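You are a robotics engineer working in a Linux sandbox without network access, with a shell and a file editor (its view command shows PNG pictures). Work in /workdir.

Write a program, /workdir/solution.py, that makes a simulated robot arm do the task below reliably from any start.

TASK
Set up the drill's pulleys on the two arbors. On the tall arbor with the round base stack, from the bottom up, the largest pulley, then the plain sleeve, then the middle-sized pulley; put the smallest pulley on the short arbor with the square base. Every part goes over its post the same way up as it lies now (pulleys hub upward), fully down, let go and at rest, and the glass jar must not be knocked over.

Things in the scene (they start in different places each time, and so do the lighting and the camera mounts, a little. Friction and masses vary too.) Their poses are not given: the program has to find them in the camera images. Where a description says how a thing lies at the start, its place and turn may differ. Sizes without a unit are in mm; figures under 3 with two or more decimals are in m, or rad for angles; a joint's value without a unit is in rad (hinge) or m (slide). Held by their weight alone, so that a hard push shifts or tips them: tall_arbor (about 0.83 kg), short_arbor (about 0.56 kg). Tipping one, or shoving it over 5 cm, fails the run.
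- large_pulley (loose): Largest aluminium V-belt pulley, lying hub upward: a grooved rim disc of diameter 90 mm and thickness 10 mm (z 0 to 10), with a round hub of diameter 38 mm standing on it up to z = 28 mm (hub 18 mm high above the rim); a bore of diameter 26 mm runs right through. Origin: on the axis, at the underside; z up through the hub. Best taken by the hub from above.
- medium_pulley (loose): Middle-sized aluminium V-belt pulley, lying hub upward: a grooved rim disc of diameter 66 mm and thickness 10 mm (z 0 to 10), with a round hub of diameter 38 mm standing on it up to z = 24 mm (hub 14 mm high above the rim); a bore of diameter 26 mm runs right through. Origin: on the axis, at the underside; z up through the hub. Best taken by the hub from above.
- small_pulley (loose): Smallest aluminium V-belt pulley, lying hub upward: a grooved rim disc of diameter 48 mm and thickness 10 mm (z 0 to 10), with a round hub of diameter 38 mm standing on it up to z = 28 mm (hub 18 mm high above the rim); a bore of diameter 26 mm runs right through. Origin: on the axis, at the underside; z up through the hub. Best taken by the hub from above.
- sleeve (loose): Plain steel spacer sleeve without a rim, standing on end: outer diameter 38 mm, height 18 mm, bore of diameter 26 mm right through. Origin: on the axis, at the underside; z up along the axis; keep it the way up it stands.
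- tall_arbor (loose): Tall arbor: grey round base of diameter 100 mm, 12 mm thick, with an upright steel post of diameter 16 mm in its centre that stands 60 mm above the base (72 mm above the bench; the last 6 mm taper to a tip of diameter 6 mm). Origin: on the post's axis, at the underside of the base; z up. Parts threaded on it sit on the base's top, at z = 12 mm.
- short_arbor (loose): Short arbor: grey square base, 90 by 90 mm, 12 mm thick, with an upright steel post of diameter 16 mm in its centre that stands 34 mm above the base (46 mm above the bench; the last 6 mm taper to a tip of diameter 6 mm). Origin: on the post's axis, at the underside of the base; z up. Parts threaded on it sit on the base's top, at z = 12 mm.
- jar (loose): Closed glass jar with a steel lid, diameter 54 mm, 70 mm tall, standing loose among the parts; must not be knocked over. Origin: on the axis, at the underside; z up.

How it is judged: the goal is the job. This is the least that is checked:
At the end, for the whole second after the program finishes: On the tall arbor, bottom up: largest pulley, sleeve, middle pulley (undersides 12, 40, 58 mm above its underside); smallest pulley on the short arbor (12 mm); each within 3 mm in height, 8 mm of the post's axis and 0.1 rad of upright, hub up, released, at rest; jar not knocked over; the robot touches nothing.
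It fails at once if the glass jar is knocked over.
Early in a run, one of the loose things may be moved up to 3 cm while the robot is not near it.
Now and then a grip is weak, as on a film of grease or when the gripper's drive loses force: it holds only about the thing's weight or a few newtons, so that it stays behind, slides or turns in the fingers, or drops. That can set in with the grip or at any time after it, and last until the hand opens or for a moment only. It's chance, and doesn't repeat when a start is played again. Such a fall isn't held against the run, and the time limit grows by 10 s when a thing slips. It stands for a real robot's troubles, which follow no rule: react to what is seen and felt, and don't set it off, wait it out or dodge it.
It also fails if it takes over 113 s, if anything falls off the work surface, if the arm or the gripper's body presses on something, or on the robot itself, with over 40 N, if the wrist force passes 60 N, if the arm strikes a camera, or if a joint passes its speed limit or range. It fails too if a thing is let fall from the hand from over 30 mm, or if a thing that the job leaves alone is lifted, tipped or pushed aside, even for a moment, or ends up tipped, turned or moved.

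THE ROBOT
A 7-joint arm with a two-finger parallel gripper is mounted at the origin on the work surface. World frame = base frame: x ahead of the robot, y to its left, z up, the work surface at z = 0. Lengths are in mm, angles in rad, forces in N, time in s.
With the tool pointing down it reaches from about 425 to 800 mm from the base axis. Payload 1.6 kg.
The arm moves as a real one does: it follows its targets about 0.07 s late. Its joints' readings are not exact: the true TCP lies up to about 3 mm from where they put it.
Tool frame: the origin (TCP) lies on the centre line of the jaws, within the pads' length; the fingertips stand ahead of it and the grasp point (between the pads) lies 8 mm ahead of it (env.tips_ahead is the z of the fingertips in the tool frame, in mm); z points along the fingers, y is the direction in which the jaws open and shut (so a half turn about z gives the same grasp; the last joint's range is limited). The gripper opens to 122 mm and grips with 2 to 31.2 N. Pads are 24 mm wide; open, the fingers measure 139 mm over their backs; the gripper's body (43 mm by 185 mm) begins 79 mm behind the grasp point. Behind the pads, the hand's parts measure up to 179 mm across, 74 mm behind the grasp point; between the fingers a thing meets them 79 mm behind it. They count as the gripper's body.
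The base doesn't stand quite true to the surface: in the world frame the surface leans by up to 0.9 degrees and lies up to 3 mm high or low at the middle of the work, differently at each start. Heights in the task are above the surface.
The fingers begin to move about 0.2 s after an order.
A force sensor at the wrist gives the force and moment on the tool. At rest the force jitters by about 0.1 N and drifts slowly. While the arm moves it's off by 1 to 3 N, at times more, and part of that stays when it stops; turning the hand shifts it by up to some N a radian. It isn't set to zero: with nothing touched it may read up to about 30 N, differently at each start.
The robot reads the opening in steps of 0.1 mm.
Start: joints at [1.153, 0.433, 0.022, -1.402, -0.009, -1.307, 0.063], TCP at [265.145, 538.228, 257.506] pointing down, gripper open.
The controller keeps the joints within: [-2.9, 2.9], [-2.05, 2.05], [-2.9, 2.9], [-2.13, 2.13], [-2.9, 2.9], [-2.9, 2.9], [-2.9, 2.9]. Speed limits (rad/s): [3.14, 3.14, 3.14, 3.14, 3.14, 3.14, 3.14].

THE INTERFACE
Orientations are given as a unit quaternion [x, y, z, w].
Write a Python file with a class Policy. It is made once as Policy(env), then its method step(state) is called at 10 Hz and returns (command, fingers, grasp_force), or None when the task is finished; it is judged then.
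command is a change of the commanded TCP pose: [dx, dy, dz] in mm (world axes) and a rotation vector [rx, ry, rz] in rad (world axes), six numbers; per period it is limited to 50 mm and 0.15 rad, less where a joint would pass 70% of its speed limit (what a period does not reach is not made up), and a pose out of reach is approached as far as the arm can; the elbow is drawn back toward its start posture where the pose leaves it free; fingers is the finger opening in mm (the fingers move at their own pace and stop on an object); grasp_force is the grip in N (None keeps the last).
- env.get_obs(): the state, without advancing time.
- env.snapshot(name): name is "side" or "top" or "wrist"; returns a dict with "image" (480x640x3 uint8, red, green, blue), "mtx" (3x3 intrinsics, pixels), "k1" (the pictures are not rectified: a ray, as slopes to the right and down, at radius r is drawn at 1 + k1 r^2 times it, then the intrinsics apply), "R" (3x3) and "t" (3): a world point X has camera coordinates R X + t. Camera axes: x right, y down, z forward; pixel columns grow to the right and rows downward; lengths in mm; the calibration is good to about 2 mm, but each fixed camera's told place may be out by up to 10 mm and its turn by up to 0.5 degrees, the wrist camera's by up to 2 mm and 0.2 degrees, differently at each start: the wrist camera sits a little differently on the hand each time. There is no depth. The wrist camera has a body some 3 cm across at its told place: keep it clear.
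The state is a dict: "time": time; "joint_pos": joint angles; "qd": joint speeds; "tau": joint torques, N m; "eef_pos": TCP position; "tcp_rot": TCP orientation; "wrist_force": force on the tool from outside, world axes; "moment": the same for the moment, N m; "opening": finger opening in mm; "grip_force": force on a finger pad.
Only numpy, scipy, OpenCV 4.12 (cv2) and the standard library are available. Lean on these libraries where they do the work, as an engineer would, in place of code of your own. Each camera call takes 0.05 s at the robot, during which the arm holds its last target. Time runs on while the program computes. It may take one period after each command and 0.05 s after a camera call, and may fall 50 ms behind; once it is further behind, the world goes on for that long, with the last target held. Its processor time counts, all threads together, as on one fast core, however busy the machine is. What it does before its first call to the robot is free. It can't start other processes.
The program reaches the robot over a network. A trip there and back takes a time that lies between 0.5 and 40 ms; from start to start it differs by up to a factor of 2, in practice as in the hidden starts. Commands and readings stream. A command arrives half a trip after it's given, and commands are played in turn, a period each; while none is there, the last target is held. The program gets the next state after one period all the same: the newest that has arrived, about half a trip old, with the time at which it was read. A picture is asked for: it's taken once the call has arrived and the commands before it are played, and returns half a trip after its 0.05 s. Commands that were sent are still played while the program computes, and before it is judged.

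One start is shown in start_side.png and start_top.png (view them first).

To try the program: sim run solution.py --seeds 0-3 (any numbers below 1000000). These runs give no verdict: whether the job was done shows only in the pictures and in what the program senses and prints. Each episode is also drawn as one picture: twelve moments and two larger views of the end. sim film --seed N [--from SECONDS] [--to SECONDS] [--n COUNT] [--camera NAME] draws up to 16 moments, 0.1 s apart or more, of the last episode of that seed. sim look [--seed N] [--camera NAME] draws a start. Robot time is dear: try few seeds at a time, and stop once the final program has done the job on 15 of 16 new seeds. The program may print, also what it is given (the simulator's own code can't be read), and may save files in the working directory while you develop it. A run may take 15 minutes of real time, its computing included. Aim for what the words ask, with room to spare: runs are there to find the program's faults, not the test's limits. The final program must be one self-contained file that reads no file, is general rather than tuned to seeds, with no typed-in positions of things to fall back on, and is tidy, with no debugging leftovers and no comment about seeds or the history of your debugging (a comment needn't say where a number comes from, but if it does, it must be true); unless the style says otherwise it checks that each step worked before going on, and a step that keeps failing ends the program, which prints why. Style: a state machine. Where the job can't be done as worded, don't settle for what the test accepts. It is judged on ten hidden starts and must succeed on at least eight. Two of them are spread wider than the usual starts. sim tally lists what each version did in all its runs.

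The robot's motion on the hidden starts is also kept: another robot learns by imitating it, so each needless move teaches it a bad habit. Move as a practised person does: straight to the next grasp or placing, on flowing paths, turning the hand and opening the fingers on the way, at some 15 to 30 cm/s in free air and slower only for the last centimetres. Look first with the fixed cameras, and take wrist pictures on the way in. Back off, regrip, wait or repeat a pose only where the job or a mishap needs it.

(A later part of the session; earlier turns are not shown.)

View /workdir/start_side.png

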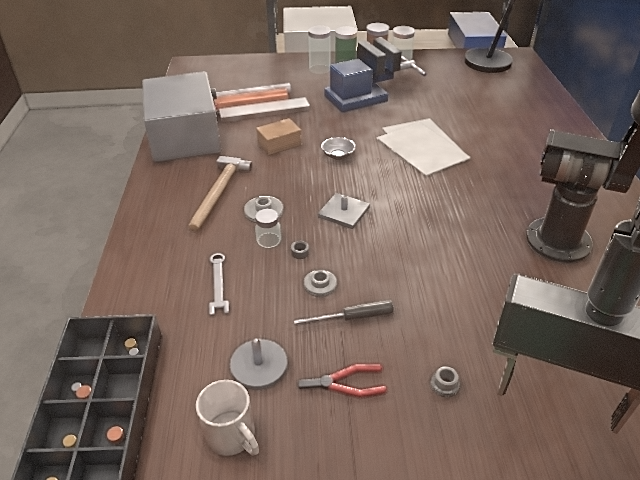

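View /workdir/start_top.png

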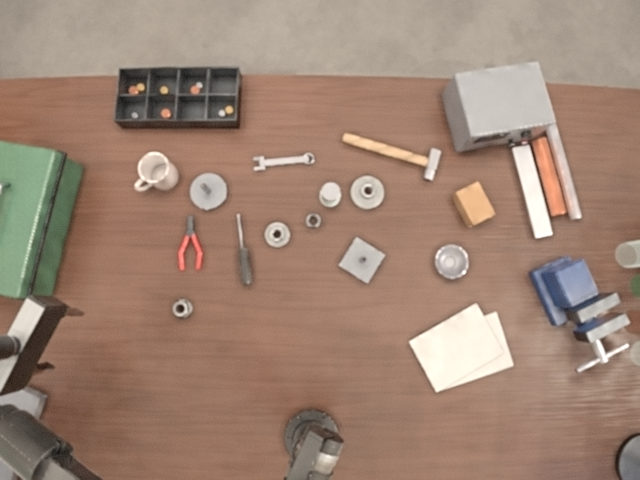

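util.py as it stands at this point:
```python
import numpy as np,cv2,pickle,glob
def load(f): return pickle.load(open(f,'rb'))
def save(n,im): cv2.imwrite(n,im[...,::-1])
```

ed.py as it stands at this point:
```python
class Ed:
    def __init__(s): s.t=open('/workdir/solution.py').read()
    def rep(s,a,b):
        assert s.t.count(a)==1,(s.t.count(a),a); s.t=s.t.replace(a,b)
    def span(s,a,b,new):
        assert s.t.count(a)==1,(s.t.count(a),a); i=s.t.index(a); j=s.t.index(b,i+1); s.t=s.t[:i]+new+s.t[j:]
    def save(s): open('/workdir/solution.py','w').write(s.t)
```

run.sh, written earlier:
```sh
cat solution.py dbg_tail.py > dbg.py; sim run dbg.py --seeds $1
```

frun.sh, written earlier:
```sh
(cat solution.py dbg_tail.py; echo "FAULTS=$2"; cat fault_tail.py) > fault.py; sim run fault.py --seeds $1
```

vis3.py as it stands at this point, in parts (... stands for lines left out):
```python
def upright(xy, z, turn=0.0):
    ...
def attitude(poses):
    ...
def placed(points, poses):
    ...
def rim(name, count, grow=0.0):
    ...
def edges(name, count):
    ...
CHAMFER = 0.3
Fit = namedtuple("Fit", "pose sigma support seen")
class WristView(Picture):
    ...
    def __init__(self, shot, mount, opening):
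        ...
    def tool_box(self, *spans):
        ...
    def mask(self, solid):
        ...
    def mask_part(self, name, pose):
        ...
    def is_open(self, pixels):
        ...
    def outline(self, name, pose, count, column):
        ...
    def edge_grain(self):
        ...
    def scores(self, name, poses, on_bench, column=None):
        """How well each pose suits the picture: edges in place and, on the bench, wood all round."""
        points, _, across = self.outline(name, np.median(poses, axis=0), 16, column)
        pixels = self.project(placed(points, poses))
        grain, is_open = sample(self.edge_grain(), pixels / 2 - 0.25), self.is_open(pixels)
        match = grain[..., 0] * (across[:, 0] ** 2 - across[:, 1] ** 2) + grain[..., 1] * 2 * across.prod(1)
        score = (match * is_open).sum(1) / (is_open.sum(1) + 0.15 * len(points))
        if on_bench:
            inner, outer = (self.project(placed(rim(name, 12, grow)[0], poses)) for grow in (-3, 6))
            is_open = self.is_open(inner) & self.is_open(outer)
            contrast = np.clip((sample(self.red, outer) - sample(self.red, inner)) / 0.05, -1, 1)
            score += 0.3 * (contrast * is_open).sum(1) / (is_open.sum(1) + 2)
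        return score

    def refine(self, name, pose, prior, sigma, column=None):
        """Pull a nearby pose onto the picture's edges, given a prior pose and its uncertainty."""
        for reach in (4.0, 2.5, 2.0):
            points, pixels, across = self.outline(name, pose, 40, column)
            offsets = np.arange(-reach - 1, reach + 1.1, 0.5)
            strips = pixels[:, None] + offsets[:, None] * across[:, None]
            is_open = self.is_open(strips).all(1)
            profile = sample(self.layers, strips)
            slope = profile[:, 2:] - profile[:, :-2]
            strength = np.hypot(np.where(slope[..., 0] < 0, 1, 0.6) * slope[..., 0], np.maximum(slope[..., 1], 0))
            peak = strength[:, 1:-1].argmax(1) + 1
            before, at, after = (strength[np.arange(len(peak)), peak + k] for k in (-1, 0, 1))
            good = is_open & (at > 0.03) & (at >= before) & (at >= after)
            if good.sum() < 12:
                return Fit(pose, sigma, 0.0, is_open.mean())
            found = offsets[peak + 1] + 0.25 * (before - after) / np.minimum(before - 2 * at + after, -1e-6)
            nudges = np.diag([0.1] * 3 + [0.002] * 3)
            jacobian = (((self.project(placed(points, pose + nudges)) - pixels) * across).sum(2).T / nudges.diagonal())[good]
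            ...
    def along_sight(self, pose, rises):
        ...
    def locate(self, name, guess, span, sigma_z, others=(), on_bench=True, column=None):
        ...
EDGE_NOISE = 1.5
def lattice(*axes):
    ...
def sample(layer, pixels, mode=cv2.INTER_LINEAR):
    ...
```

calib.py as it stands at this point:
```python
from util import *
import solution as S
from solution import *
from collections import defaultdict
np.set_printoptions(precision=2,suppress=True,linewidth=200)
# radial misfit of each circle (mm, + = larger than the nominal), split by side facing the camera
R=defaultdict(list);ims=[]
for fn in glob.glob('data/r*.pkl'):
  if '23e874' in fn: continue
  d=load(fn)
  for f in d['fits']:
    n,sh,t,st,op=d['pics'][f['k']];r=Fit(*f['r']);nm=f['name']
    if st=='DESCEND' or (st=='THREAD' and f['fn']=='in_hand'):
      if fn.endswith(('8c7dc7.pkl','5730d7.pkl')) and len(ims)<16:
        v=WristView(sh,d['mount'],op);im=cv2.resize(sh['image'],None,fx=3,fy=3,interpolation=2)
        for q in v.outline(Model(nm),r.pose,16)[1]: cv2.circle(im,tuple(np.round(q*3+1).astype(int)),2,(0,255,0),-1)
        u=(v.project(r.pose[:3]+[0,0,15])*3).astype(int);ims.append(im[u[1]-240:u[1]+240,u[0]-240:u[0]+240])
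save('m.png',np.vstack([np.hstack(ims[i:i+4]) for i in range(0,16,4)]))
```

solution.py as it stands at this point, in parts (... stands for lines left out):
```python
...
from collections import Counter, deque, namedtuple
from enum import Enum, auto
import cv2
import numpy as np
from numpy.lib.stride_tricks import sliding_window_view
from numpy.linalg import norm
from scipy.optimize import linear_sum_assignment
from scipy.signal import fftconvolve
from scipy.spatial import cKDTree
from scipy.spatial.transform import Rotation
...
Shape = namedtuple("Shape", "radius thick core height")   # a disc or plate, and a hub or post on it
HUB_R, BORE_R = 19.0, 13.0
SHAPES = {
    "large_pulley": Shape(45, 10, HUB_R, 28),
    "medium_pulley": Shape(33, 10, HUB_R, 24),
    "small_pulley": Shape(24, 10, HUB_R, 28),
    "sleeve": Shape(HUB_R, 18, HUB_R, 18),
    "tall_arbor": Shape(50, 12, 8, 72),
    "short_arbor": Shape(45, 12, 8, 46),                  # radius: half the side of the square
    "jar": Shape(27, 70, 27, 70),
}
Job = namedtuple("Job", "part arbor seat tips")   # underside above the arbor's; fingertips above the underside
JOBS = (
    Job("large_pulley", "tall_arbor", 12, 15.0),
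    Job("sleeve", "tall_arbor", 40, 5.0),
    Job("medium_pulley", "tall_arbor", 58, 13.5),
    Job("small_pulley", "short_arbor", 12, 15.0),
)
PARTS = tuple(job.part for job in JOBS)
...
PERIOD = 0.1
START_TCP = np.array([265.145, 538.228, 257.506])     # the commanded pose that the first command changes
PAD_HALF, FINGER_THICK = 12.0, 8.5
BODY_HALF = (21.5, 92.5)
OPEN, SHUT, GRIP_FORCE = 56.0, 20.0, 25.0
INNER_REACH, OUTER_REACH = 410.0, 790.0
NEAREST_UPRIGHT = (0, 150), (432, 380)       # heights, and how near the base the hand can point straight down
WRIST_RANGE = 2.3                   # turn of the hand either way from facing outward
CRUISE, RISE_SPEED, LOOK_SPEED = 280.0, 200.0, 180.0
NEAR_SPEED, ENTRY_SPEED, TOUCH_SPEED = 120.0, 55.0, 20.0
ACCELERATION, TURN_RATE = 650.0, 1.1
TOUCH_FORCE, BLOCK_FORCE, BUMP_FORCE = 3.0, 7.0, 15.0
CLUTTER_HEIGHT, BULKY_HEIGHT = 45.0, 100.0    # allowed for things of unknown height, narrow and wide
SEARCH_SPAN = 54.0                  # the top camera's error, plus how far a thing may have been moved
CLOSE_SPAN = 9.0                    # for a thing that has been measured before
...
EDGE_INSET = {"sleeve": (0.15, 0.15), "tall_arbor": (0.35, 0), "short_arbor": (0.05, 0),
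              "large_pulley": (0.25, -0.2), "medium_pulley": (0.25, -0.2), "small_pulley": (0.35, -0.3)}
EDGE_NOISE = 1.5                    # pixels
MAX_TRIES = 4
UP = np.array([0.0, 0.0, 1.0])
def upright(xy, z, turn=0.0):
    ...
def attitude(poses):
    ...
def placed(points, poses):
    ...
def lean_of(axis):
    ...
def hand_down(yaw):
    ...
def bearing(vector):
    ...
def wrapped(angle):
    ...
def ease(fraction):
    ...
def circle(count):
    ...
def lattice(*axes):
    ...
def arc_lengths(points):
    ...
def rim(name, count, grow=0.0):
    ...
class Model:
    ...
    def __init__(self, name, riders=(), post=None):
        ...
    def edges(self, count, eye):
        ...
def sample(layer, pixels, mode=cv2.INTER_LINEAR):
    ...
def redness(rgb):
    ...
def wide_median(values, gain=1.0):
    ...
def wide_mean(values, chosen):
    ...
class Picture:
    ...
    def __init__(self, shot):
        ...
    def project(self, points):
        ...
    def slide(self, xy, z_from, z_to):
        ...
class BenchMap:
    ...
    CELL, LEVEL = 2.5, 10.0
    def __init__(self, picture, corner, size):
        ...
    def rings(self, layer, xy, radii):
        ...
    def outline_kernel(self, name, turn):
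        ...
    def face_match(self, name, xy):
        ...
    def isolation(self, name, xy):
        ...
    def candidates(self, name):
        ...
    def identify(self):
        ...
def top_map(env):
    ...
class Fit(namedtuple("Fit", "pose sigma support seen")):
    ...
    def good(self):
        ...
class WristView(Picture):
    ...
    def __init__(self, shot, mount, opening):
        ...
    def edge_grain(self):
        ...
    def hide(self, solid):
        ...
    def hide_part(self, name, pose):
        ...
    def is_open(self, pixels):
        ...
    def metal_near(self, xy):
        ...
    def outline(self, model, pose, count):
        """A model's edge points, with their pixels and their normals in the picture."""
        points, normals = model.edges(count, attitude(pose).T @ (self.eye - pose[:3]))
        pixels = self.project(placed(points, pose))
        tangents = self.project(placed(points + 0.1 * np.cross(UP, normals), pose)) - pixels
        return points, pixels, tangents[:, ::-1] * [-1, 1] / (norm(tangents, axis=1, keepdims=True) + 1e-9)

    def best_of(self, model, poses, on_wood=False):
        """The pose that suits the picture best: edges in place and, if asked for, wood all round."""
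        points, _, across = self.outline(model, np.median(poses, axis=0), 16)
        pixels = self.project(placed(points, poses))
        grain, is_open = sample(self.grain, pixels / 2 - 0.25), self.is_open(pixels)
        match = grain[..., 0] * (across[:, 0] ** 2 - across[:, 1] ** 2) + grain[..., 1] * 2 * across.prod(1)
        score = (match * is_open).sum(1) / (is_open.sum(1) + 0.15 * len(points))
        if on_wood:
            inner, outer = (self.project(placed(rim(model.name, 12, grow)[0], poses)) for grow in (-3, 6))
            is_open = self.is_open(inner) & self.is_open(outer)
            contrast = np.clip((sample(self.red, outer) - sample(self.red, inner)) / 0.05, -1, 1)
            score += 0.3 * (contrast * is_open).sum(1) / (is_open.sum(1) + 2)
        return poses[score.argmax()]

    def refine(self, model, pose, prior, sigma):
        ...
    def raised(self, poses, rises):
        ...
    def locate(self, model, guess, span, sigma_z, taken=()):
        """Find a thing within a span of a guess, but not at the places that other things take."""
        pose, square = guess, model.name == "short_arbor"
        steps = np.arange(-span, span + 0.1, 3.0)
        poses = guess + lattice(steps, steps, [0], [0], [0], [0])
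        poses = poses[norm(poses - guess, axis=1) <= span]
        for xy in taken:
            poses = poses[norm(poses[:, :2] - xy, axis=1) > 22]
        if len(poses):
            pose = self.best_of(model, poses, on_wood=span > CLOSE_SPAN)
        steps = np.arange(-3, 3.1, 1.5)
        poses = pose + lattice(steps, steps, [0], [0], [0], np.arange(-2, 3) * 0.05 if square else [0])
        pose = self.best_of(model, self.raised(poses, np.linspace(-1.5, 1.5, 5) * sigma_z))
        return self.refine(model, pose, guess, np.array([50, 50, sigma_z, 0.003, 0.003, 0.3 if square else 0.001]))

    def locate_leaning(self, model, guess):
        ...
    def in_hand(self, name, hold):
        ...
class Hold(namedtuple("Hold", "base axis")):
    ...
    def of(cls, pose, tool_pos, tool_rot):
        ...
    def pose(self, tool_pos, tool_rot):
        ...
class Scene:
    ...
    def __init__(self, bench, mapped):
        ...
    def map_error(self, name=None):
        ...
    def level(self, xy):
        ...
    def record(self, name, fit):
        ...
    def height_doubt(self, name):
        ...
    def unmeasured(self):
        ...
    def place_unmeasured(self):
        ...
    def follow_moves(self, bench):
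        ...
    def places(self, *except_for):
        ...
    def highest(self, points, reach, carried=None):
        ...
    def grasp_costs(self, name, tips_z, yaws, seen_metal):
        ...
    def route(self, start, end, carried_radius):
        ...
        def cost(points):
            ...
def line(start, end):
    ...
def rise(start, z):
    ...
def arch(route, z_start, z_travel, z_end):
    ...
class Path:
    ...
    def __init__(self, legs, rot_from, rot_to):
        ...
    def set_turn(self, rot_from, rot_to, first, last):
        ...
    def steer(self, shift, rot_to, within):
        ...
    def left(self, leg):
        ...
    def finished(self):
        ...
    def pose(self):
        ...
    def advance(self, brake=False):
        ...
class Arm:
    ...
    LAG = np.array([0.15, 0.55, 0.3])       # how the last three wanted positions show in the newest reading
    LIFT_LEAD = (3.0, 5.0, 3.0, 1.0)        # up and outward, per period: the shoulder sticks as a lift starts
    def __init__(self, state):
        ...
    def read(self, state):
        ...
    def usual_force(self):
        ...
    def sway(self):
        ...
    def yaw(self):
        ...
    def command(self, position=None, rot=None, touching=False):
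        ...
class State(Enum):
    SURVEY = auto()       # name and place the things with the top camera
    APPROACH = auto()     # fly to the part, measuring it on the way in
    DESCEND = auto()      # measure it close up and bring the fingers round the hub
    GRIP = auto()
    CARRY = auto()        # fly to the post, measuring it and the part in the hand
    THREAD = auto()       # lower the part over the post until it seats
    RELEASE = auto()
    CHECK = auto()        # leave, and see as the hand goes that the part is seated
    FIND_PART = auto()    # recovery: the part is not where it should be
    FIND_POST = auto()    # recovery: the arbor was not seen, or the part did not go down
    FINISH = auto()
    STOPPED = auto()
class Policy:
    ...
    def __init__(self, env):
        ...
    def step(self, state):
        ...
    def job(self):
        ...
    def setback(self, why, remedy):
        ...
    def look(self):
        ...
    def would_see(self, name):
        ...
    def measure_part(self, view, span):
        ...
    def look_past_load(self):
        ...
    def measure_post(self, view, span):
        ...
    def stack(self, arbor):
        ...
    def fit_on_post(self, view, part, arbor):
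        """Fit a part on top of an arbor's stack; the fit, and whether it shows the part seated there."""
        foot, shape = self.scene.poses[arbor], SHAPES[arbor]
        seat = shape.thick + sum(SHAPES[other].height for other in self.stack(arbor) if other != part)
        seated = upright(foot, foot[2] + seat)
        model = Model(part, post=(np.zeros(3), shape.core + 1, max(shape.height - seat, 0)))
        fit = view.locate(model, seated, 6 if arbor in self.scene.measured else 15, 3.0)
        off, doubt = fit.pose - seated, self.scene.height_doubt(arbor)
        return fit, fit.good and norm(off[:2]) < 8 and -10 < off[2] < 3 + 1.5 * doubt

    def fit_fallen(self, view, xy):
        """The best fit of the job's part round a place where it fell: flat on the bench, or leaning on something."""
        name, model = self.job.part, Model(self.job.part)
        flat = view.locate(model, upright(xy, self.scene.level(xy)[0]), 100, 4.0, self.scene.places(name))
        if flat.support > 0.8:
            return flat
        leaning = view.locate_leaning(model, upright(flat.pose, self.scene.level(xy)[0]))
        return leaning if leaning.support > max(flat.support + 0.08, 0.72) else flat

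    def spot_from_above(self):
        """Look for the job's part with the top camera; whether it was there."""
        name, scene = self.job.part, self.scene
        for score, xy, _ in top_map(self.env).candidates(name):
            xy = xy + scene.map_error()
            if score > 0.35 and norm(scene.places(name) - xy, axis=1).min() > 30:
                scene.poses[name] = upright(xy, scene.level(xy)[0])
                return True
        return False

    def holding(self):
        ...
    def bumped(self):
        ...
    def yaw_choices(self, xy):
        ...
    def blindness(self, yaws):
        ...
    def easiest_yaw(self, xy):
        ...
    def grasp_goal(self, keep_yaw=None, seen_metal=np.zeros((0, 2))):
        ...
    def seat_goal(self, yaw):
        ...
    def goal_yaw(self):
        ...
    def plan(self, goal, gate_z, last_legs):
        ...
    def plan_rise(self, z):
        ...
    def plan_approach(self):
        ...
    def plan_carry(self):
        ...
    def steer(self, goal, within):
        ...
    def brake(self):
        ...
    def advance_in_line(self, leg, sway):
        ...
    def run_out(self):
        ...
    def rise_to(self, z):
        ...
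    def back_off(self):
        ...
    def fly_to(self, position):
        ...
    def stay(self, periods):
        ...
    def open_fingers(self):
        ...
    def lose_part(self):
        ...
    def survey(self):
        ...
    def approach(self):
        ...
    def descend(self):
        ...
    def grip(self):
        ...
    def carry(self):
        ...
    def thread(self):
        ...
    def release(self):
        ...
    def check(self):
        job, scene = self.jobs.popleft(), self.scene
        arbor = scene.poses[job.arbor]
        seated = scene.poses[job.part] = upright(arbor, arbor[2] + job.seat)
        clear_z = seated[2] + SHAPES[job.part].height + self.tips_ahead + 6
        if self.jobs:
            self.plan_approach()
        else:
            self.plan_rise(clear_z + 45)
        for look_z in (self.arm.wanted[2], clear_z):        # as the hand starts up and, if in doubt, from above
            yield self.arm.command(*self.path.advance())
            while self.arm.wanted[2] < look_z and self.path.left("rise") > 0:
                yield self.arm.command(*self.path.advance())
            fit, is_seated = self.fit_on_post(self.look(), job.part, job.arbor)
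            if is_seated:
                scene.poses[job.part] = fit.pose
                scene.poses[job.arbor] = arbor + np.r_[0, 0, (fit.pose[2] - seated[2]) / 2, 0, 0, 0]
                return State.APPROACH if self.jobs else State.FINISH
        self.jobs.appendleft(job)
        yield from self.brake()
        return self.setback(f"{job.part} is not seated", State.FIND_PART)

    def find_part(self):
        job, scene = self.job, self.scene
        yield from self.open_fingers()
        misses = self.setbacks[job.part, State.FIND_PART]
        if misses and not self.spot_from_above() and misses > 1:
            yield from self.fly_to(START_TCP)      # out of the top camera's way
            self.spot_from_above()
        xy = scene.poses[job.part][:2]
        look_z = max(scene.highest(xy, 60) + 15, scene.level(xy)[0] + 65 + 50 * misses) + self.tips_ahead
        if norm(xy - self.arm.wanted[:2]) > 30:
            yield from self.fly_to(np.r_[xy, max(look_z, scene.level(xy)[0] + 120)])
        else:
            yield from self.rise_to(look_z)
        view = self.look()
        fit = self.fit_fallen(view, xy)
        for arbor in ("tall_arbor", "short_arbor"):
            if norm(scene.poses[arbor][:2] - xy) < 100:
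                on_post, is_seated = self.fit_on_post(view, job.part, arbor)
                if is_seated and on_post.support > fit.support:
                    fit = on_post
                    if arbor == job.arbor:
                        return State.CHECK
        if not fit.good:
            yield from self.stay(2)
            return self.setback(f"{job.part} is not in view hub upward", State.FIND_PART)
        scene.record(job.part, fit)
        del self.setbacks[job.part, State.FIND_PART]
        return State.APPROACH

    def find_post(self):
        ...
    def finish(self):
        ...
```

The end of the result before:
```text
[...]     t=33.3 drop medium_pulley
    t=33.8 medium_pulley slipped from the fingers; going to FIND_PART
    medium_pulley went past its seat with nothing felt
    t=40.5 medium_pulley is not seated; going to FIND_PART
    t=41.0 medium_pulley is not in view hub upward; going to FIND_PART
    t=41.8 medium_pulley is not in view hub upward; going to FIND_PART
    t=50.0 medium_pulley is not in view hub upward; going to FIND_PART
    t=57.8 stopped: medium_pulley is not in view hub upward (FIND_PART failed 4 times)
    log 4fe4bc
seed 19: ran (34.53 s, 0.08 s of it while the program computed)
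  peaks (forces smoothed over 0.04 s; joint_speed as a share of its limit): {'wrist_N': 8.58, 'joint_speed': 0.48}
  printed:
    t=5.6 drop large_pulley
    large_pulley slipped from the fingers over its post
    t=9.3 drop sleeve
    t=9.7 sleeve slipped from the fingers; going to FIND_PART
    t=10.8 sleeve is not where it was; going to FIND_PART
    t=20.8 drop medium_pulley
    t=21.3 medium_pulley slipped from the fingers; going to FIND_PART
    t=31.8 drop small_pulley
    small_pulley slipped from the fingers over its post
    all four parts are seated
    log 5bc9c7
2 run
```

```bash
cd /workdir; python3 ana.py 4fe4bc | grep "sup " | awk '$1>11' | cut -c1-140;  python3 -c "
from util import *
d=load('data/r4fe4bc.pkl');P=[p for p in d['pics'] if p[2]>11 and p[0]=='wrist'];P=[P[i] for i in (0,1,2,3,5,6,7,9,12,13,14,15)]
o=[cv2.putText(p[1]['image'].copy(),'%.1f %s'%(p[2],p[3]),(5,20),0,.7,(255,255,0),2) for p in P];save('m0.png',np.vstack([np.hstack(o[i:i+3]) for i in (0,3,6,9)]))"; python3 ana.py 5bc9c7 | grep "sup " | awk '$1>9&&$1<14' | cut -c1-140
```

View /workdir/m0.png

```text
 12.1 FIND_PART locate   sleeve        [731.2 -88.2   3.3] [ 0. -0.] [0.7 1.1 3.1] sup 0.24 seen 1.00 dt 0.076 d [ 36.2 -39.9  -0.4]
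 12.1 FIND_PART locate_leaning sleeve        [743.2 -93.4  22.1] [-29.7 -26.5] [1.9 2.  8.3] sup 0.32 seen 1.00 dt 0.168 d [12.  -5.2 18.4]
 12.1 FIND_PART locate   sleeve        [705.4 -73.   43.8] [0. 0.] [0.8 0.7 2.9] sup 0.49 seen 1.00 dt 0.008 d [ 2.6 -0.2 -0.9]
 12.8 FIND_PART locate   sleeve        [677.4 -52.4   3.3] [-0. -0.] [1.6 0.7 3.4] sup 0.21 seen 0.95 dt 0.044 d [-17.5  -4.1  -0.4]
 12.8 FIND_PART locate_leaning sleeve        [688.5 -58.2  23.3] [-16.2 -18. ] [3.5 1.2 7.7] sup 0.28 seen 0.97 dt 0.164 d [11.  -5.7 19.6]
 12.8 FIND_PART locate   sleeve        [705.3 -73.3  43.8] [0. 0.] [0.8 0.7 2.9] sup 0.51 seen 1.00 dt 0.008 d [ 2.6 -0.5 -0.9]
 20.7 FIND_PART locate   sleeve        [680.2 -53.3   3.9] [-0.  0.] [1.4 0.8 3.4] sup 0.31 seen 1.00 dt 0.048 d [-14.8  -5.    0.2]
 20.7 FIND_PART locate_leaning sleeve        [671.2 -40.7   5.6] [29.  30.8] [3.5 2.4 8.9] sup 0.32 seen 1.00 dt 0.196 d [-9.  12.6  1.9]
 20.7 FIND_PART locate   sleeve        [704.4 -72.9  43.8] [0. 0.] [0.6 0.7 2.9] sup 0.53 seen 1.00 dt 0.012 d [ 1.6 -0.1 -0.9]
 28.3 FIND_PART locate   sleeve        [679.8 -53.6   4. ] [-0.  0.] [1.3 0.9 3.6] sup 0.36 seen 1.00 dt 0.072 d [-15.2  -5.3   0.3]
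 28.3 FIND_PART locate_leaning sleeve        [670.1 -41.1   5.5] [30.  30.4] [3.  2.3 9.2] sup 0.38 seen 1.00 dt 0.176 d [-9.6 12.5  1.8]
 28.3 FIND_PART locate   sleeve        [704.  -73.7  43.9] [0. 0.] [0.5 0.6 2.9] sup 0.60 seen 1.00 dt 0.004 d [ 1.2 -0.9 -0.8]
 28.5 CHECK     locate   sleeve        [703.7 -73.9  43.7] [0. 0.] [0.6 0.6 2.9] sup 0.61 seen 1.00 dt 0.008 d [ 0.9 -1.  -1.1]
 30.0 APPROACH  locate   medium_pulley [ 408.8 -246.     2.2] [-0.  0.] [0.6 0.2 1.3] sup 0.91 seen 0.94 dt 0.020 d [ 1.7 -3.2  1.5]
 30.5 DESCEND   locate   medium_pulley [ 408.7 -245.4    0.5] [-0. -0.] [0.3 0.3 0.8] sup 0.87 seen 0.96 dt 0.008 d [-0.2  0.7 -1.7]
 34.0 FIND_PART locate   medium_pulley [ 629.5 -112.2    3.2] [-0.  0.] [0.8 0.6 2.7] sup 0.36 seen 1.00 dt 0.075 d [1.5 4.4 0.4]
 34.0 FIND_PART locate_leaning medium_pulley [ 637.3 -111.5   16.2] [  7.8 -19.3] [0.8 0.4 2. ] sup 0.87 seen 1.00 dt 0.260 d [ 7.8  0.6 13.
 34.0 FIND_PART locate   medium_pulley [706.9 -80.3  63. ] [ 0. -0.] [0.4 0.8 1.9] sup 0.31 seen 1.00 dt 0.008 d [ 4.1 -7.4  0.8]
 34.0 APPROACH  locate   medium_pulley [ 637.4 -111.6   16.6] [  7.8 -19.3] [0.4 0.3 1.3] sup 0.86 seen 1.00 dt 0.020 d [ 0.1 -0.1  0.4]
 35.7 DESCEND   locate   medium_pulley [ 637.4 -113.6   15.8] [  7.8 -19.3] [0.2 0.2 0.9] sup 0.95 seen 0.93 dt 0.008 d [ 0.  -2.  -0.8]
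 38.1 THREAD    in_hand  medium_pulley [702.4 -68.3  99. ] [ 0.3 -0.6] [0.4 0.3 0.8] sup 0.85 seen 0.64 dt 0.004 [-5.3  0.8 31.8] was [-3.2 
 38.1 THREAD    locate   tall_arbor    [703.2 -73.3   5. ] [-0. -0.] [0.3 0.3 1.4] sup 0.94 seen 0.34 dt 0.008 d [ 0.5 -0.5  0.8]
 39.9 CHECK     locate   medium_pulley [713.  -70.   63.9] [-0. -0.] [0.6 0.5 1.1] sup 0.41 seen 0.81 dt 0.008 d [9.8 3.3 0.9]
 40.3 CHECK     locate   medium_pulley [707.2 -69.5  63.1] [-0.  0.] [0.6 0.6 1.5] sup 0.34 seen 0.88 dt 0.008 d [4.  3.7 0.1]
 40.6 FIND_PART locate   medium_pulley [683.2 -84.4   5. ] [0. 0.] [1.1 0.9 2.7] sup 0.36 seen 0.96 dt 0.052 d [-20.  -11.1   0.8]
 40.6 FIND_PART locate_leaning medium_pulley [691.9 -71.4  25.1] [14.9  6.9] [1.4 1.3 3. ] sup 0.53 seen 0.94 dt 0.283 d [ 8.7 13.  20.9]
 40.6 FIND_PART locate   medium_pulley [710.6 -68.3  62.2] [ 0. -0.] [0.8 0.6 1.6] sup 0.41 seen 0.96 dt 0.008 d [ 7.4  5.  -0.8]
 41.5 FIND_PART locate   medium_pulley [684.6 -83.9   4.7] [-0.  0.] [1.  0.8 2.7] sup 0.39 seen 0.99 dt 0.096 d [-18.6 -10.6   0.5]
 41.5 FIND_PART locate_leaning medium_pulley [705.5 -87.2  25.6] [-16.7 -18.9] [1.  1.1 2.7] sup 0.56 seen 1.00 dt 0.244 d [20.9 -3.3 21.4]
 41.5 FIND_PART locate   medium_pulley [706.1 -70.6  61.9] [0. 0.] [0.7 0.7 2.5] sup 0.25 seen 0.97 dt 0.008 d [ 2.9  2.7 -1.2]
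 49.5 FIND_PART locate   medium_pulley [685.9 -82.7   5.5] [-0.  0.] [1.1 0.8 3. ] sup 0.35 seen 1.00 dt 0.128 d [-17.3  -9.4   1.3]
 49.5 FIND_PART locate_leaning medium_pulley [682.7 -94.    3.4] [-27.   28.5] [1.2 1.4 3.9] sup 0.49 seen 1.00 dt 0.244 d [ -3.2 -11.4  -0.
 49.5 FIND_PART locate   medium_pulley [704.8 -71.1  60.6] [ 0. -0.] [0.6 0.6 2.3] sup 0.40 seen 1.00 dt 0.008 d [ 1.6  2.2 -2.4]
 57.4 FIND_PART locate   medium_pulley [685.7 -82.9   4.6] [-0.  0.] [1.1 0.8 3.5] sup 0.34 seen 1.00 dt 0.124 d [-17.5  -9.6   0.4]
 57.4 FIND_PART locate_leaning medium_pulley [686.7 -88.   18.4] [-28.2  28.1] [1.3 1.2 3.9] sup 0.59 seen 1.00 dt 0.316 d [ 1.  -5.1 14.2]
 57.4 FIND_PART locate   medium_pulley [704.1 -72.9  61.4] [-0.  0.] [0.6 0.6 2.2] sup 0.52 seen 1.00 dt 0.008 d [ 0.9  0.4 -1.7]
  9.8 FIND_PART locate   sleeve        [621.3  27.6  -0.2] [ 0. -0.] [1.6 2.1 4. ] sup 0.42 seen 0.40 dt 0.040 d [-48.  -28.8   0.2]
  9.8 FIND_PART locate_leaning sleeve        [625.2  29.    4.7] [ 21.3 -21.3] [3.8 4.6 9.3] sup 1.00 seen 0.39 dt 0.168 d [3.9 1.4 5.1]
  9.8 FIND_PART locate   sleeve        [695.4  78.3  40.2] [ 0. -0.] [0.5 0.7 2.8] sup 0.41 seen 1.00 dt 0.012 d [-2.5  6.6 -1. ]
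 10.3 APPROACH  locate   sleeve        [610.2   8.6   4.7] [ 21.2 -21.3] [0.7 1.4 2.5] sup 0.40 seen 0.52 dt 0.016 d [-15.  -20.3   0. ]
 10.5 APPROACH  locate   sleeve        [610.8   9.6   4.6] [ 21.3 -21.3] [0.6 1.1 2.4] sup 0.42 seen 0.67 dt 0.036 d [-14.4 -19.4  -0.1]
 10.8 FIND_PART locate   sleeve        [602.9  -1.5  -0.8] [ 0. -0.] [0.3 0.5 1.7] sup 1.00 seen 0.86 dt 0.044 d [-22.3 -30.5  -0.4]
 10.8 FIND_PART locate   sleeve        [691.5  74.4  40. ] [-0. -0.] [0.5 0.4 2.7] sup 0.48 seen 1.00 dt 0.008 d [-6.4  2.6 -1.3]
 11.2 APPROACH  locate   sleeve        [600.1  -6.6  -1.5] [-0. -0.] [0.4 0.6 1.8] sup 0.64 seen 1.00 dt 0.020 d [-2.8 -5.1 -0.7]
 11.8 DESCEND   locate   sleeve        [602.2  -1.7  -2.4] [-0. -0.] [0.2 0.5 1.2] sup 0.96 seen 1.00 dt 0.004 d [ 2.1  4.9 -0.9]
```

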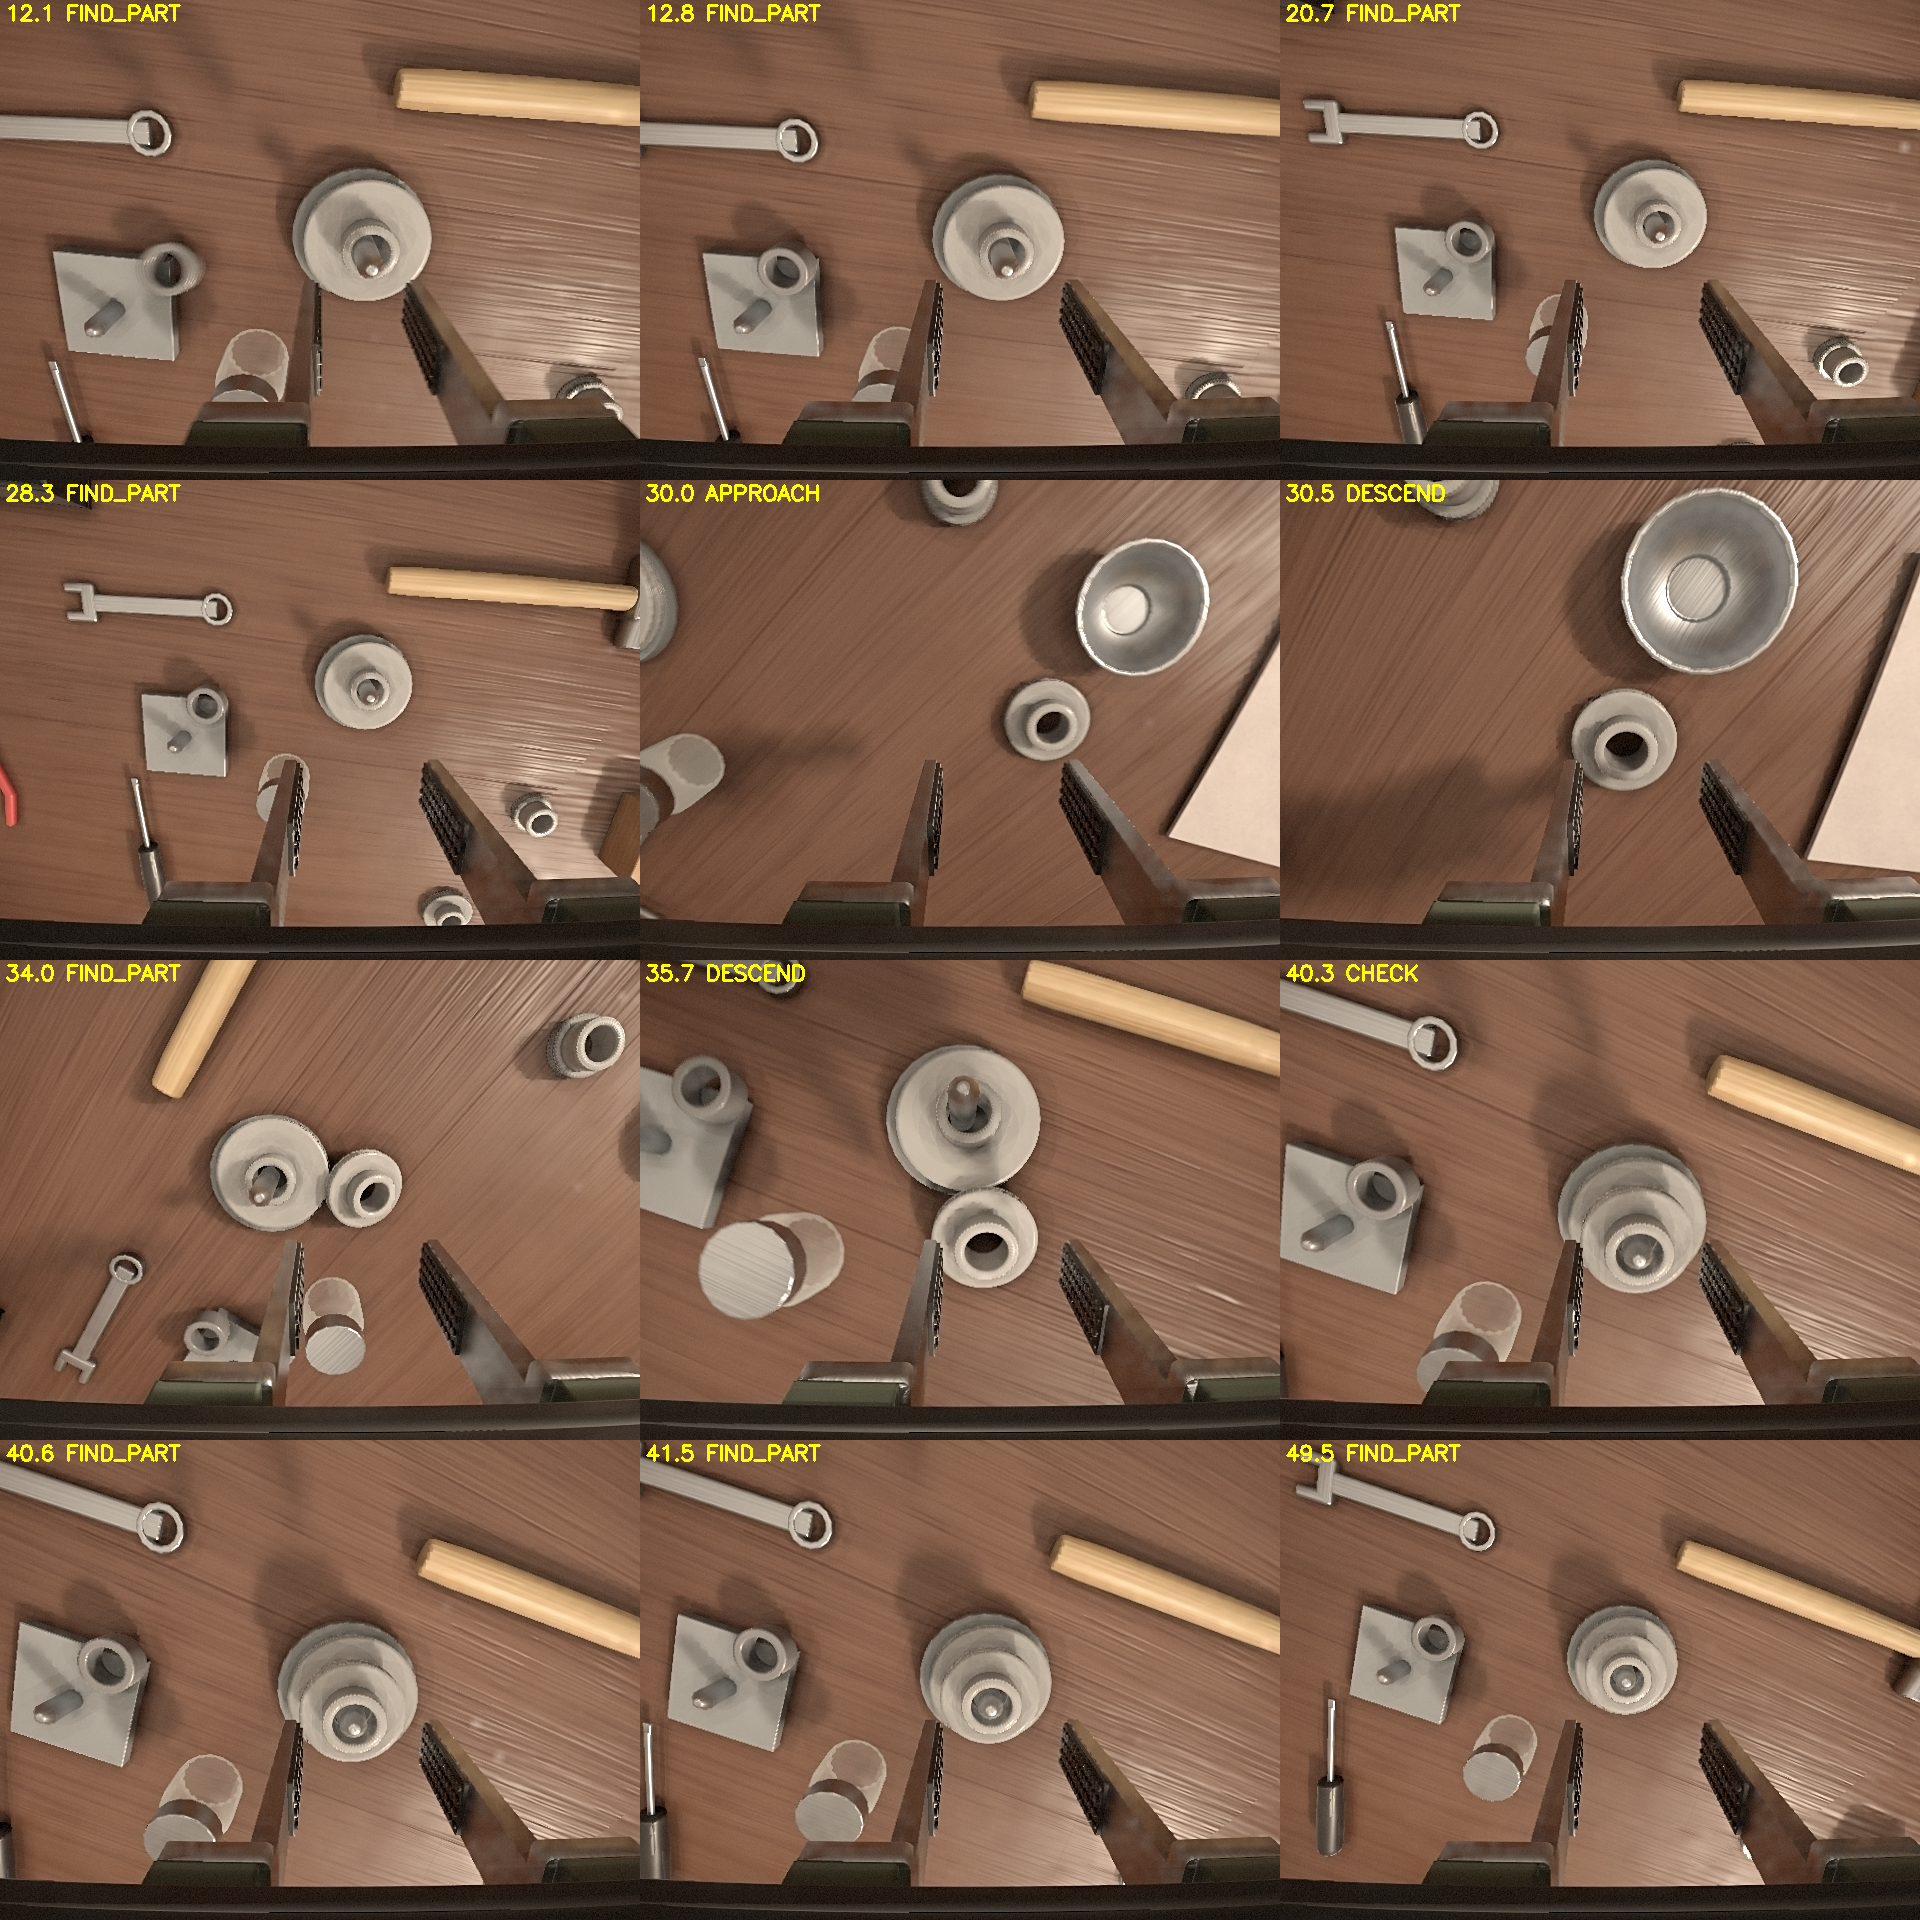

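```bash
cd /workdir; python3 - <<'E'
from ed import Ed
e=Ed()
e.rep('''    def best_of(self, model, poses, on_wood=False):
        """The pose that suits the picture best: edges in place and, if asked for, wood all round."""''','''    def scores(self, model, poses, on_wood=False):
        """How well each pose suits the picture: edges in place and, if asked for, wood all round."""''')
e.rep('''        return poses[score.argmax()]
''','''        return score

    def best_of(self, model, poses):
        return poses[self.scores(model, poses).argmax()]

    def likely_places(self, model, guess, span, taken, on_wood, count):
        """The best few separate poses within a span of a guess, but not at the places that other things take."""
        steps = np.arange(-span, span + 0.1, 3.0)
        poses = guess + lattice(steps, steps, [0], [0], [0], [0])
        poses = poses[norm(poses - guess, axis=1) <= span]
        for xy in taken:
            poses = poses[norm(poses[:, :2] - xy, axis=1) > 22]
        if not len(poses):
            return [guess]
        score, found = self.scores(model, poses, on_wood), []
        for _ in range(count):
            found.append(poses[score.argmax()])
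            score[norm(poses - found[-1], axis=1) < 20] = -np.inf
        return found
''')
e.span('''        """Find a thing within a span of a guess, but''','        steps = np.arange(-3, 3.1, 1.5)','''        """Find and fit a thing within a span of a guess."""
        square = model.name == "short_arbor"
        pose, = self.likely_places(model, guess, span, taken, on_wood=span > CLOSE_SPAN, count=1)
''')
e.span('    def fit_fallen','    def spot_from','''    def fit_fallen(self, view, xy, span):
        """Fit the job's part round a place where it fell: flat on the bench, or on or against something."""
        model, guess = Model(self.job.part), upright(xy, self.scene.level(xy)[0])
        taken = self.scene.places(model.name)
        for pose in view.likely_places(model, guess, span, taken, on_wood=False, count=4):
            fit = view.locate(model, pose, 3, 4.0)
            if fit.support < 0.8:
                fit = max(fit, view.locate_leaning(model, pose), key=lambda option: option.support)
            if fit.support > 0.72 and fit.seen > 0.5 and norm(taken - fit.pose[:2], axis=1).min() > 15:
                return fit
        return None

''')
e.span('        off, doubt = fit.pose - seated','    def fit_fallen','''        if part == "sleeve":        # the hub that it stands on looks just like it, only lower
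            hub = view.locate(model, upright(seated, seated[2] - SHAPES[part].height), 6, 3.0)
            if hub.support > fit.support:
                return None
        off, doubt = fit.pose - seated, self.scene.height_doubt(arbor)
        return fit if fit.good and norm(off[:2]) < 8 and -10 < off[2] < 3 + 1.5 * doubt else None

''')
e.rep("""on top of an arbor's stack; the fit, and whether it shows the part seated there.""","""on top of an arbor's stack; None unless it is seated there.""")
e.rep('''            fit, is_seated = self.fit_on_post(self.look(), job.part, job.arbor)
            if is_seated:''','''            fit = self.fit_on_post(self.look(), job.part, job.arbor)
            if fit:''')
e.span('        fit = self.fit_fallen(view, xy)','            yield from self.stay(2)','''        fit = self.fit_fallen(view, xy, 220 if misses else 120)
        for arbor in ("tall_arbor", "short_arbor"):
            if fit is None and norm(scene.poses[arbor][:2] - xy) < 120:
                fit = self.fit_on_post(view, job.part, arbor)
                if fit and arbor == job.arbor:
                    return State.CHECK
        if fit is None:
''')
e.save()
E
cat > rf.py <<'E'
from util import *
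from solution import *
import time,types
np.set_printoptions(precision=1,suppress=True,linewidth=200)
# replay the fallen-part search and the sleeve's seated check on every logged picture
for fn in sorted(glob.glob('data/r*.pkl')):
  d=load(fn);done=set()
  if 'model' not in d['fits'][0]: continue
  b=BenchMap(Picture([p for p in d['pics'] if p[0]=='top'][0][1]),(100,-650),(320,520));P=Policy(types.SimpleNamespace(tips_ahead=19));P.scene=Scene(b,b.identify())
  for f in d['fits']:
    n,sh,t,st,op=d['pics'][f['k']];r=Fit(*f['r']);nm=f['name']
    if st in('FIND_PART','CHECK') and f['k'] not in done:
      done.add(f['k']);v=WristView(sh,d['mount'],op);k=PARTS.index(nm);P.jobs=deque(JOBS[k:])
      if st=='FIND_PART':
        t0=time.time();g=P.fit_fallen(v,f['a'][0][:2],120) or P.fit_fallen(v,f['a'][0][:2],220);on=P.fit_on_post(v,nm,JOBS[k].arbor)
        print(fn[6:12],'%.1f'%t,nm,g and (g.pose[:3],g.pose[3:5]*57,round(float(g.support),2)),'ONPOST' if on else '','%.1fs'%(time.time()-t0))
      elif not P.fit_on_post(v,nm,JOBS[k].arbor): print('   check fails',fn,t,nm)
    if f['fn']=='locate' and r.good and st!='FIND_PART': P.scene.record(nm,r)
E
python3 rf.py
```

```text
42b8e2 6.0 large_pulley (array([ 484.3, -237.4,    0.1]), array([ 0., -0.]), 0.97)  0.2s
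4fe4bc 12.1 sleeve None  0.8s
4fe4bc 12.8 sleeve (array([654.4,  86.8,   8.1]), array([0., 0.]), 0.86)  0.4s
4fe4bc 20.7 sleeve (array([656. ,  85.5,   8.3]), array([0., 0.]), 0.9)  0.4s
4fe4bc 28.3 sleeve (array([656.1,  85.5,   6.6]), array([0., 0.]), 0.9)  0.4s
   check fails data/r4fe4bc.pkl 28.5083 sleeve
4fe4bc 34.0 medium_pulley (array([ 637.3, -111.5,   16.1]), array([  7.8, -19.2]), 0.86)  0.1s
   check fails data/r4fe4bc.pkl 39.9417 medium_pulley
   check fails data/r4fe4bc.pkl 40.3083 medium_pulley
4fe4bc 40.6 medium_pulley None  0.9s
4fe4bc 41.5 medium_pulley None  0.6s
4fe4bc 49.5 medium_pulley None  0.7s
4fe4bc 57.4 medium_pulley None  0.7s
5730d7 8.3 large_pulley (array([506.5, 129.4,  11.6]), array([-4.9,  5.6]), 0.98)  0.5s
5730d7 17.6 sleeve (array([475.8, 163.4,   4.5]), array([-0., -0.]), 1.0)  0.0s
5730d7 34.2 small_pulley (array([648.9, 210.8,   4.1]), array([ 0., -0.]), 0.82)  0.0s
5bc9c7 9.8 sleeve None  0.6s
5bc9c7 10.8 sleeve (array([602.9,  -1.5,  -0.9]), array([ 0., -0.]), 1.0)  0.0s
5bc9c7 21.5 medium_pulley (array([612.9, 117.2,   2.4]), array([ 0., -0.]), 0.98)  0.1s
5d7ac8 5.2 large_pulley (array([645.8,  73.7,  12.5]), array([6.8, 6.5]), 0.99)  0.1s
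5d7ac8 15.6 sleeve (array([593.5,  15.2,  11.5]), array([-13.1, -17. ]), 0.9)  0.1s
5d7ac8 31.1 small_pulley (array([ 621.3, -187.3,    0.7]), array([-0., -0.]), 0.87)  0.0s
72cd11 5.7 large_pulley (array([609.4, -35.7,   7. ]), array([-10.2,  -6.3]), 0.93)  0.1s
72cd11 17.0 sleeve (array([581.3,  42.3,  -2.8]), array([-0., -0.]), 0.98)  0.0s
72cd11 28.3 medium_pulley (array([ 560. , -155.7,   -0.8]), array([-0., -0.]), 0.96)  0.1s
72cd11 38.8 small_pulley None  0.8s
72cd11 40.7 small_pulley None  0.8s
72cd11 48.8 small_pulley None  0.7s
72cd11 51.1 small_pulley None  1.0s
72cd11 53.0 small_pulley None  0.8s
72cd11 55.1 small_pulley None  0.7s
72cd11 56.0 small_pulley None  0.8s
94acc4 5.1 large_pulley (array([456.1, -74. ,  -1.8]), array([ 0., -0.]), 1.0)  0.1s
94acc4 14.7 sleeve (array([ 592.4, -120.4,   -2.5]), array([ 0., -0.]), 0.93)  0.0s
94acc4 28.5 small_pulley (array([587.1, 250.2,   9.1]), array([17. ,  6.5]), 0.87)  0.1s
b90238 6.3 large_pulley (array([ 591.3, -159.2,    0.4]), array([0., 0.]), 0.98)  0.1s
b90238 16.3 sleeve (array([ 384.6, -195.4,    2.4]), array([-0.,  0.]), 1.0)  0.0s
b90238 27.0 medium_pulley (array([505.3, -20.1,   6.8]), array([-10. ,   0.2]), 0.84)  0.2s
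b90238 37.3 small_pulley (array([530.1, 169.6,   2.2]), array([0., 0.]), 0.85)  0.1s
c3c149 6.1 large_pulley (array([ 611.5, -153.1,    8.2]), array([-7.5, -5.6]), 0.97)  0.1s
c3c149 15.5 sleeve (array([ 537.9, -140.1,    0.8]), array([-0.,  0.]), 0.99)  0.0s
c3c149 26.3 medium_pulley (array([ 615.8, -153.2,   11.5]), array([-17.9, -11.7]), 0.9)  0.1s
c3c149 36.3 small_pulley (array([485.5, 272.2,  13.2]), array([-4.1, 24.6]), 0.83)  0.1s
d2e901 6.0 large_pulley (array([470.8, -12.3,  11. ]), array([8.9, 1. ]), 0.96)  0.1s
d2e901 16.2 sleeve (array([525.4, 135. ,   2.6]), array([-0.,  0.]), 0.94)  0.0s
d2e901 24.9 medium_pulley (array([528.7,  75. ,  14.1]), array([-4. , 19.6]), 0.84)  0.1s
d2e901 35.4 small_pulley (array([ 605.1, -179. ,   15.3]), array([-21.8,   0.8]), 0.83)  0.1s
```

```bash
cd /workdir; sed -i 's/fit = view.locate(model, pose, 3, 4.0)/fit = view.locate(model, pose, 3, 9.0)/' solution.py; python3 rf.py | grep -E "sleeve|small" | cut -c1-120; awk 'length>120' solution.py; bash frun.sh 18 "dict(sleeve=('arch',70),medium_pulley=('arch',150))" | grep -v drawn;  bash frun.sh 20 "dict(sleeve=('aim',14),medium_pulley=('arch',260),small_pulley=('arch',220),large_pulley=('rise',10))" | grep -v drawn
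```

```text
4fe4bc 12.1 sleeve None  0.9s
4fe4bc 12.8 sleeve (array([657. ,  84.3,  12.9]), array([-0.,  0.]), 0.91)  0.4s
4fe4bc 20.7 sleeve (array([657.7,  84. ,  12.8]), array([0., 0.]), 0.91)  0.5s
4fe4bc 28.3 sleeve (array([657.6,  84.3,  11.2]), array([-0.,  0.]), 0.91)  0.5s
   check fails data/r4fe4bc.pkl 28.5083 sleeve
5730d7 17.6 sleeve (array([475.8, 163.5,   4.6]), array([-0., -0.]), 1.0)  0.0s
5730d7 34.2 small_pulley (array([649. , 210.9,   4.3]), array([ 0., -0.]), 0.82)  0.0s
5bc9c7 9.8 sleeve None  0.7s
5bc9c7 10.8 sleeve (array([602.9,  -1.6,  -1.1]), array([-0., -0.]), 1.0)  0.0s
5d7ac8 15.6 sleeve (array([593.5,  15.2,  11.5]), array([-13.1, -17. ]), 0.9)  0.1s
5d7ac8 31.1 small_pulley (array([ 621.4, -187.4,    0.9]), array([-0., -0.]), 0.87)  0.0s
72cd11 17.0 sleeve (array([581.1,  42.4,  -3.3]), array([-0., -0.]), 0.98)  0.0s
72cd11 38.8 small_pulley None  0.7s
72cd11 40.7 small_pulley None  0.6s
72cd11 48.8 small_pulley None  0.6s
72cd11 51.1 small_pulley None  0.6s
72cd11 53.0 small_pulley None  0.7s
72cd11 55.1 small_pulley None  0.9s
72cd11 56.0 small_pulley None  0.7s
94acc4 14.7 sleeve (array([ 592.4, -120.4,   -2.5]), array([ 0., -0.]), 0.92)  0.0s
94acc4 28.5 small_pulley (array([587.1, 250.2,   9.1]), array([17. ,  6.5]), 0.87)  0.1s
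b90238 16.3 sleeve (array([ 385.9, -194.7,    4.5]), array([-0.,  0.]), 1.0)  0.1s
b90238 37.3 small_pulley (array([530.1, 169.6,   2.3]), array([0., 0.]), 0.85)  0.1s
c3c149 15.5 sleeve (array([ 538.2, -140.3,    1.3]), array([-0.,  0.]), 0.99)  0.0s
c3c149 36.3 small_pulley (array([485.5, 272.2,  13.2]), array([-4.1, 24.6]), 0.83)  0.1s
d2e901 16.2 sleeve (array([525.4, 135. ,   2.6]), array([-0.,  0.]), 0.94)  0.0s
d2e901 35.4 small_pulley (array([ 605.1, -179. ,   15.3]), array([-21.8,   0.8]), 0.83)  0.1s
seed 18: ran (42.0 s, 0.4 s of it while the program computed)
  peaks (forces smoothed over 0.04 s; joint_speed as a share of its limit): {'wrist_N': 9.63, 'joint_speed': 0.45}
  printed:
    t=13.3 drop sleeve
    t=13.7 sleeve slipped from the fingers; going to FIND_PART
    t=14.3 sleeve is not in view hub upward; going to FIND_PART
    t=26.1 drop medium_pulley
    t=26.6 medium_pulley slipped from the fingers; going to FIND_PART
    all four parts are seated
    log 4fe4bc
1 run
seed 20: ran (36.52 s)
  peaks (forces smoothed over 0.04 s; joint_speed as a share of its limit): {'wrist_N': 8.13, 'joint_speed': 0.24}
  printed:
    t=4.4 drop large_pulley
    t=4.9 large_pulley slipped from the fingers; going to FIND_PART
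    t=16.0 drop sleeve
    sleeve slipped from the fingers over its post
    t=19.5 drop medium_pulley
    t=20.0 medium_pulley slipped from the fingers; going to FIND_PART
    t=29.1 drop small_pulley
    t=29.5 small_pulley slipped from the fingers; going to FIND_PART
    all four parts are seated
    log 0d21cb
1 run
```

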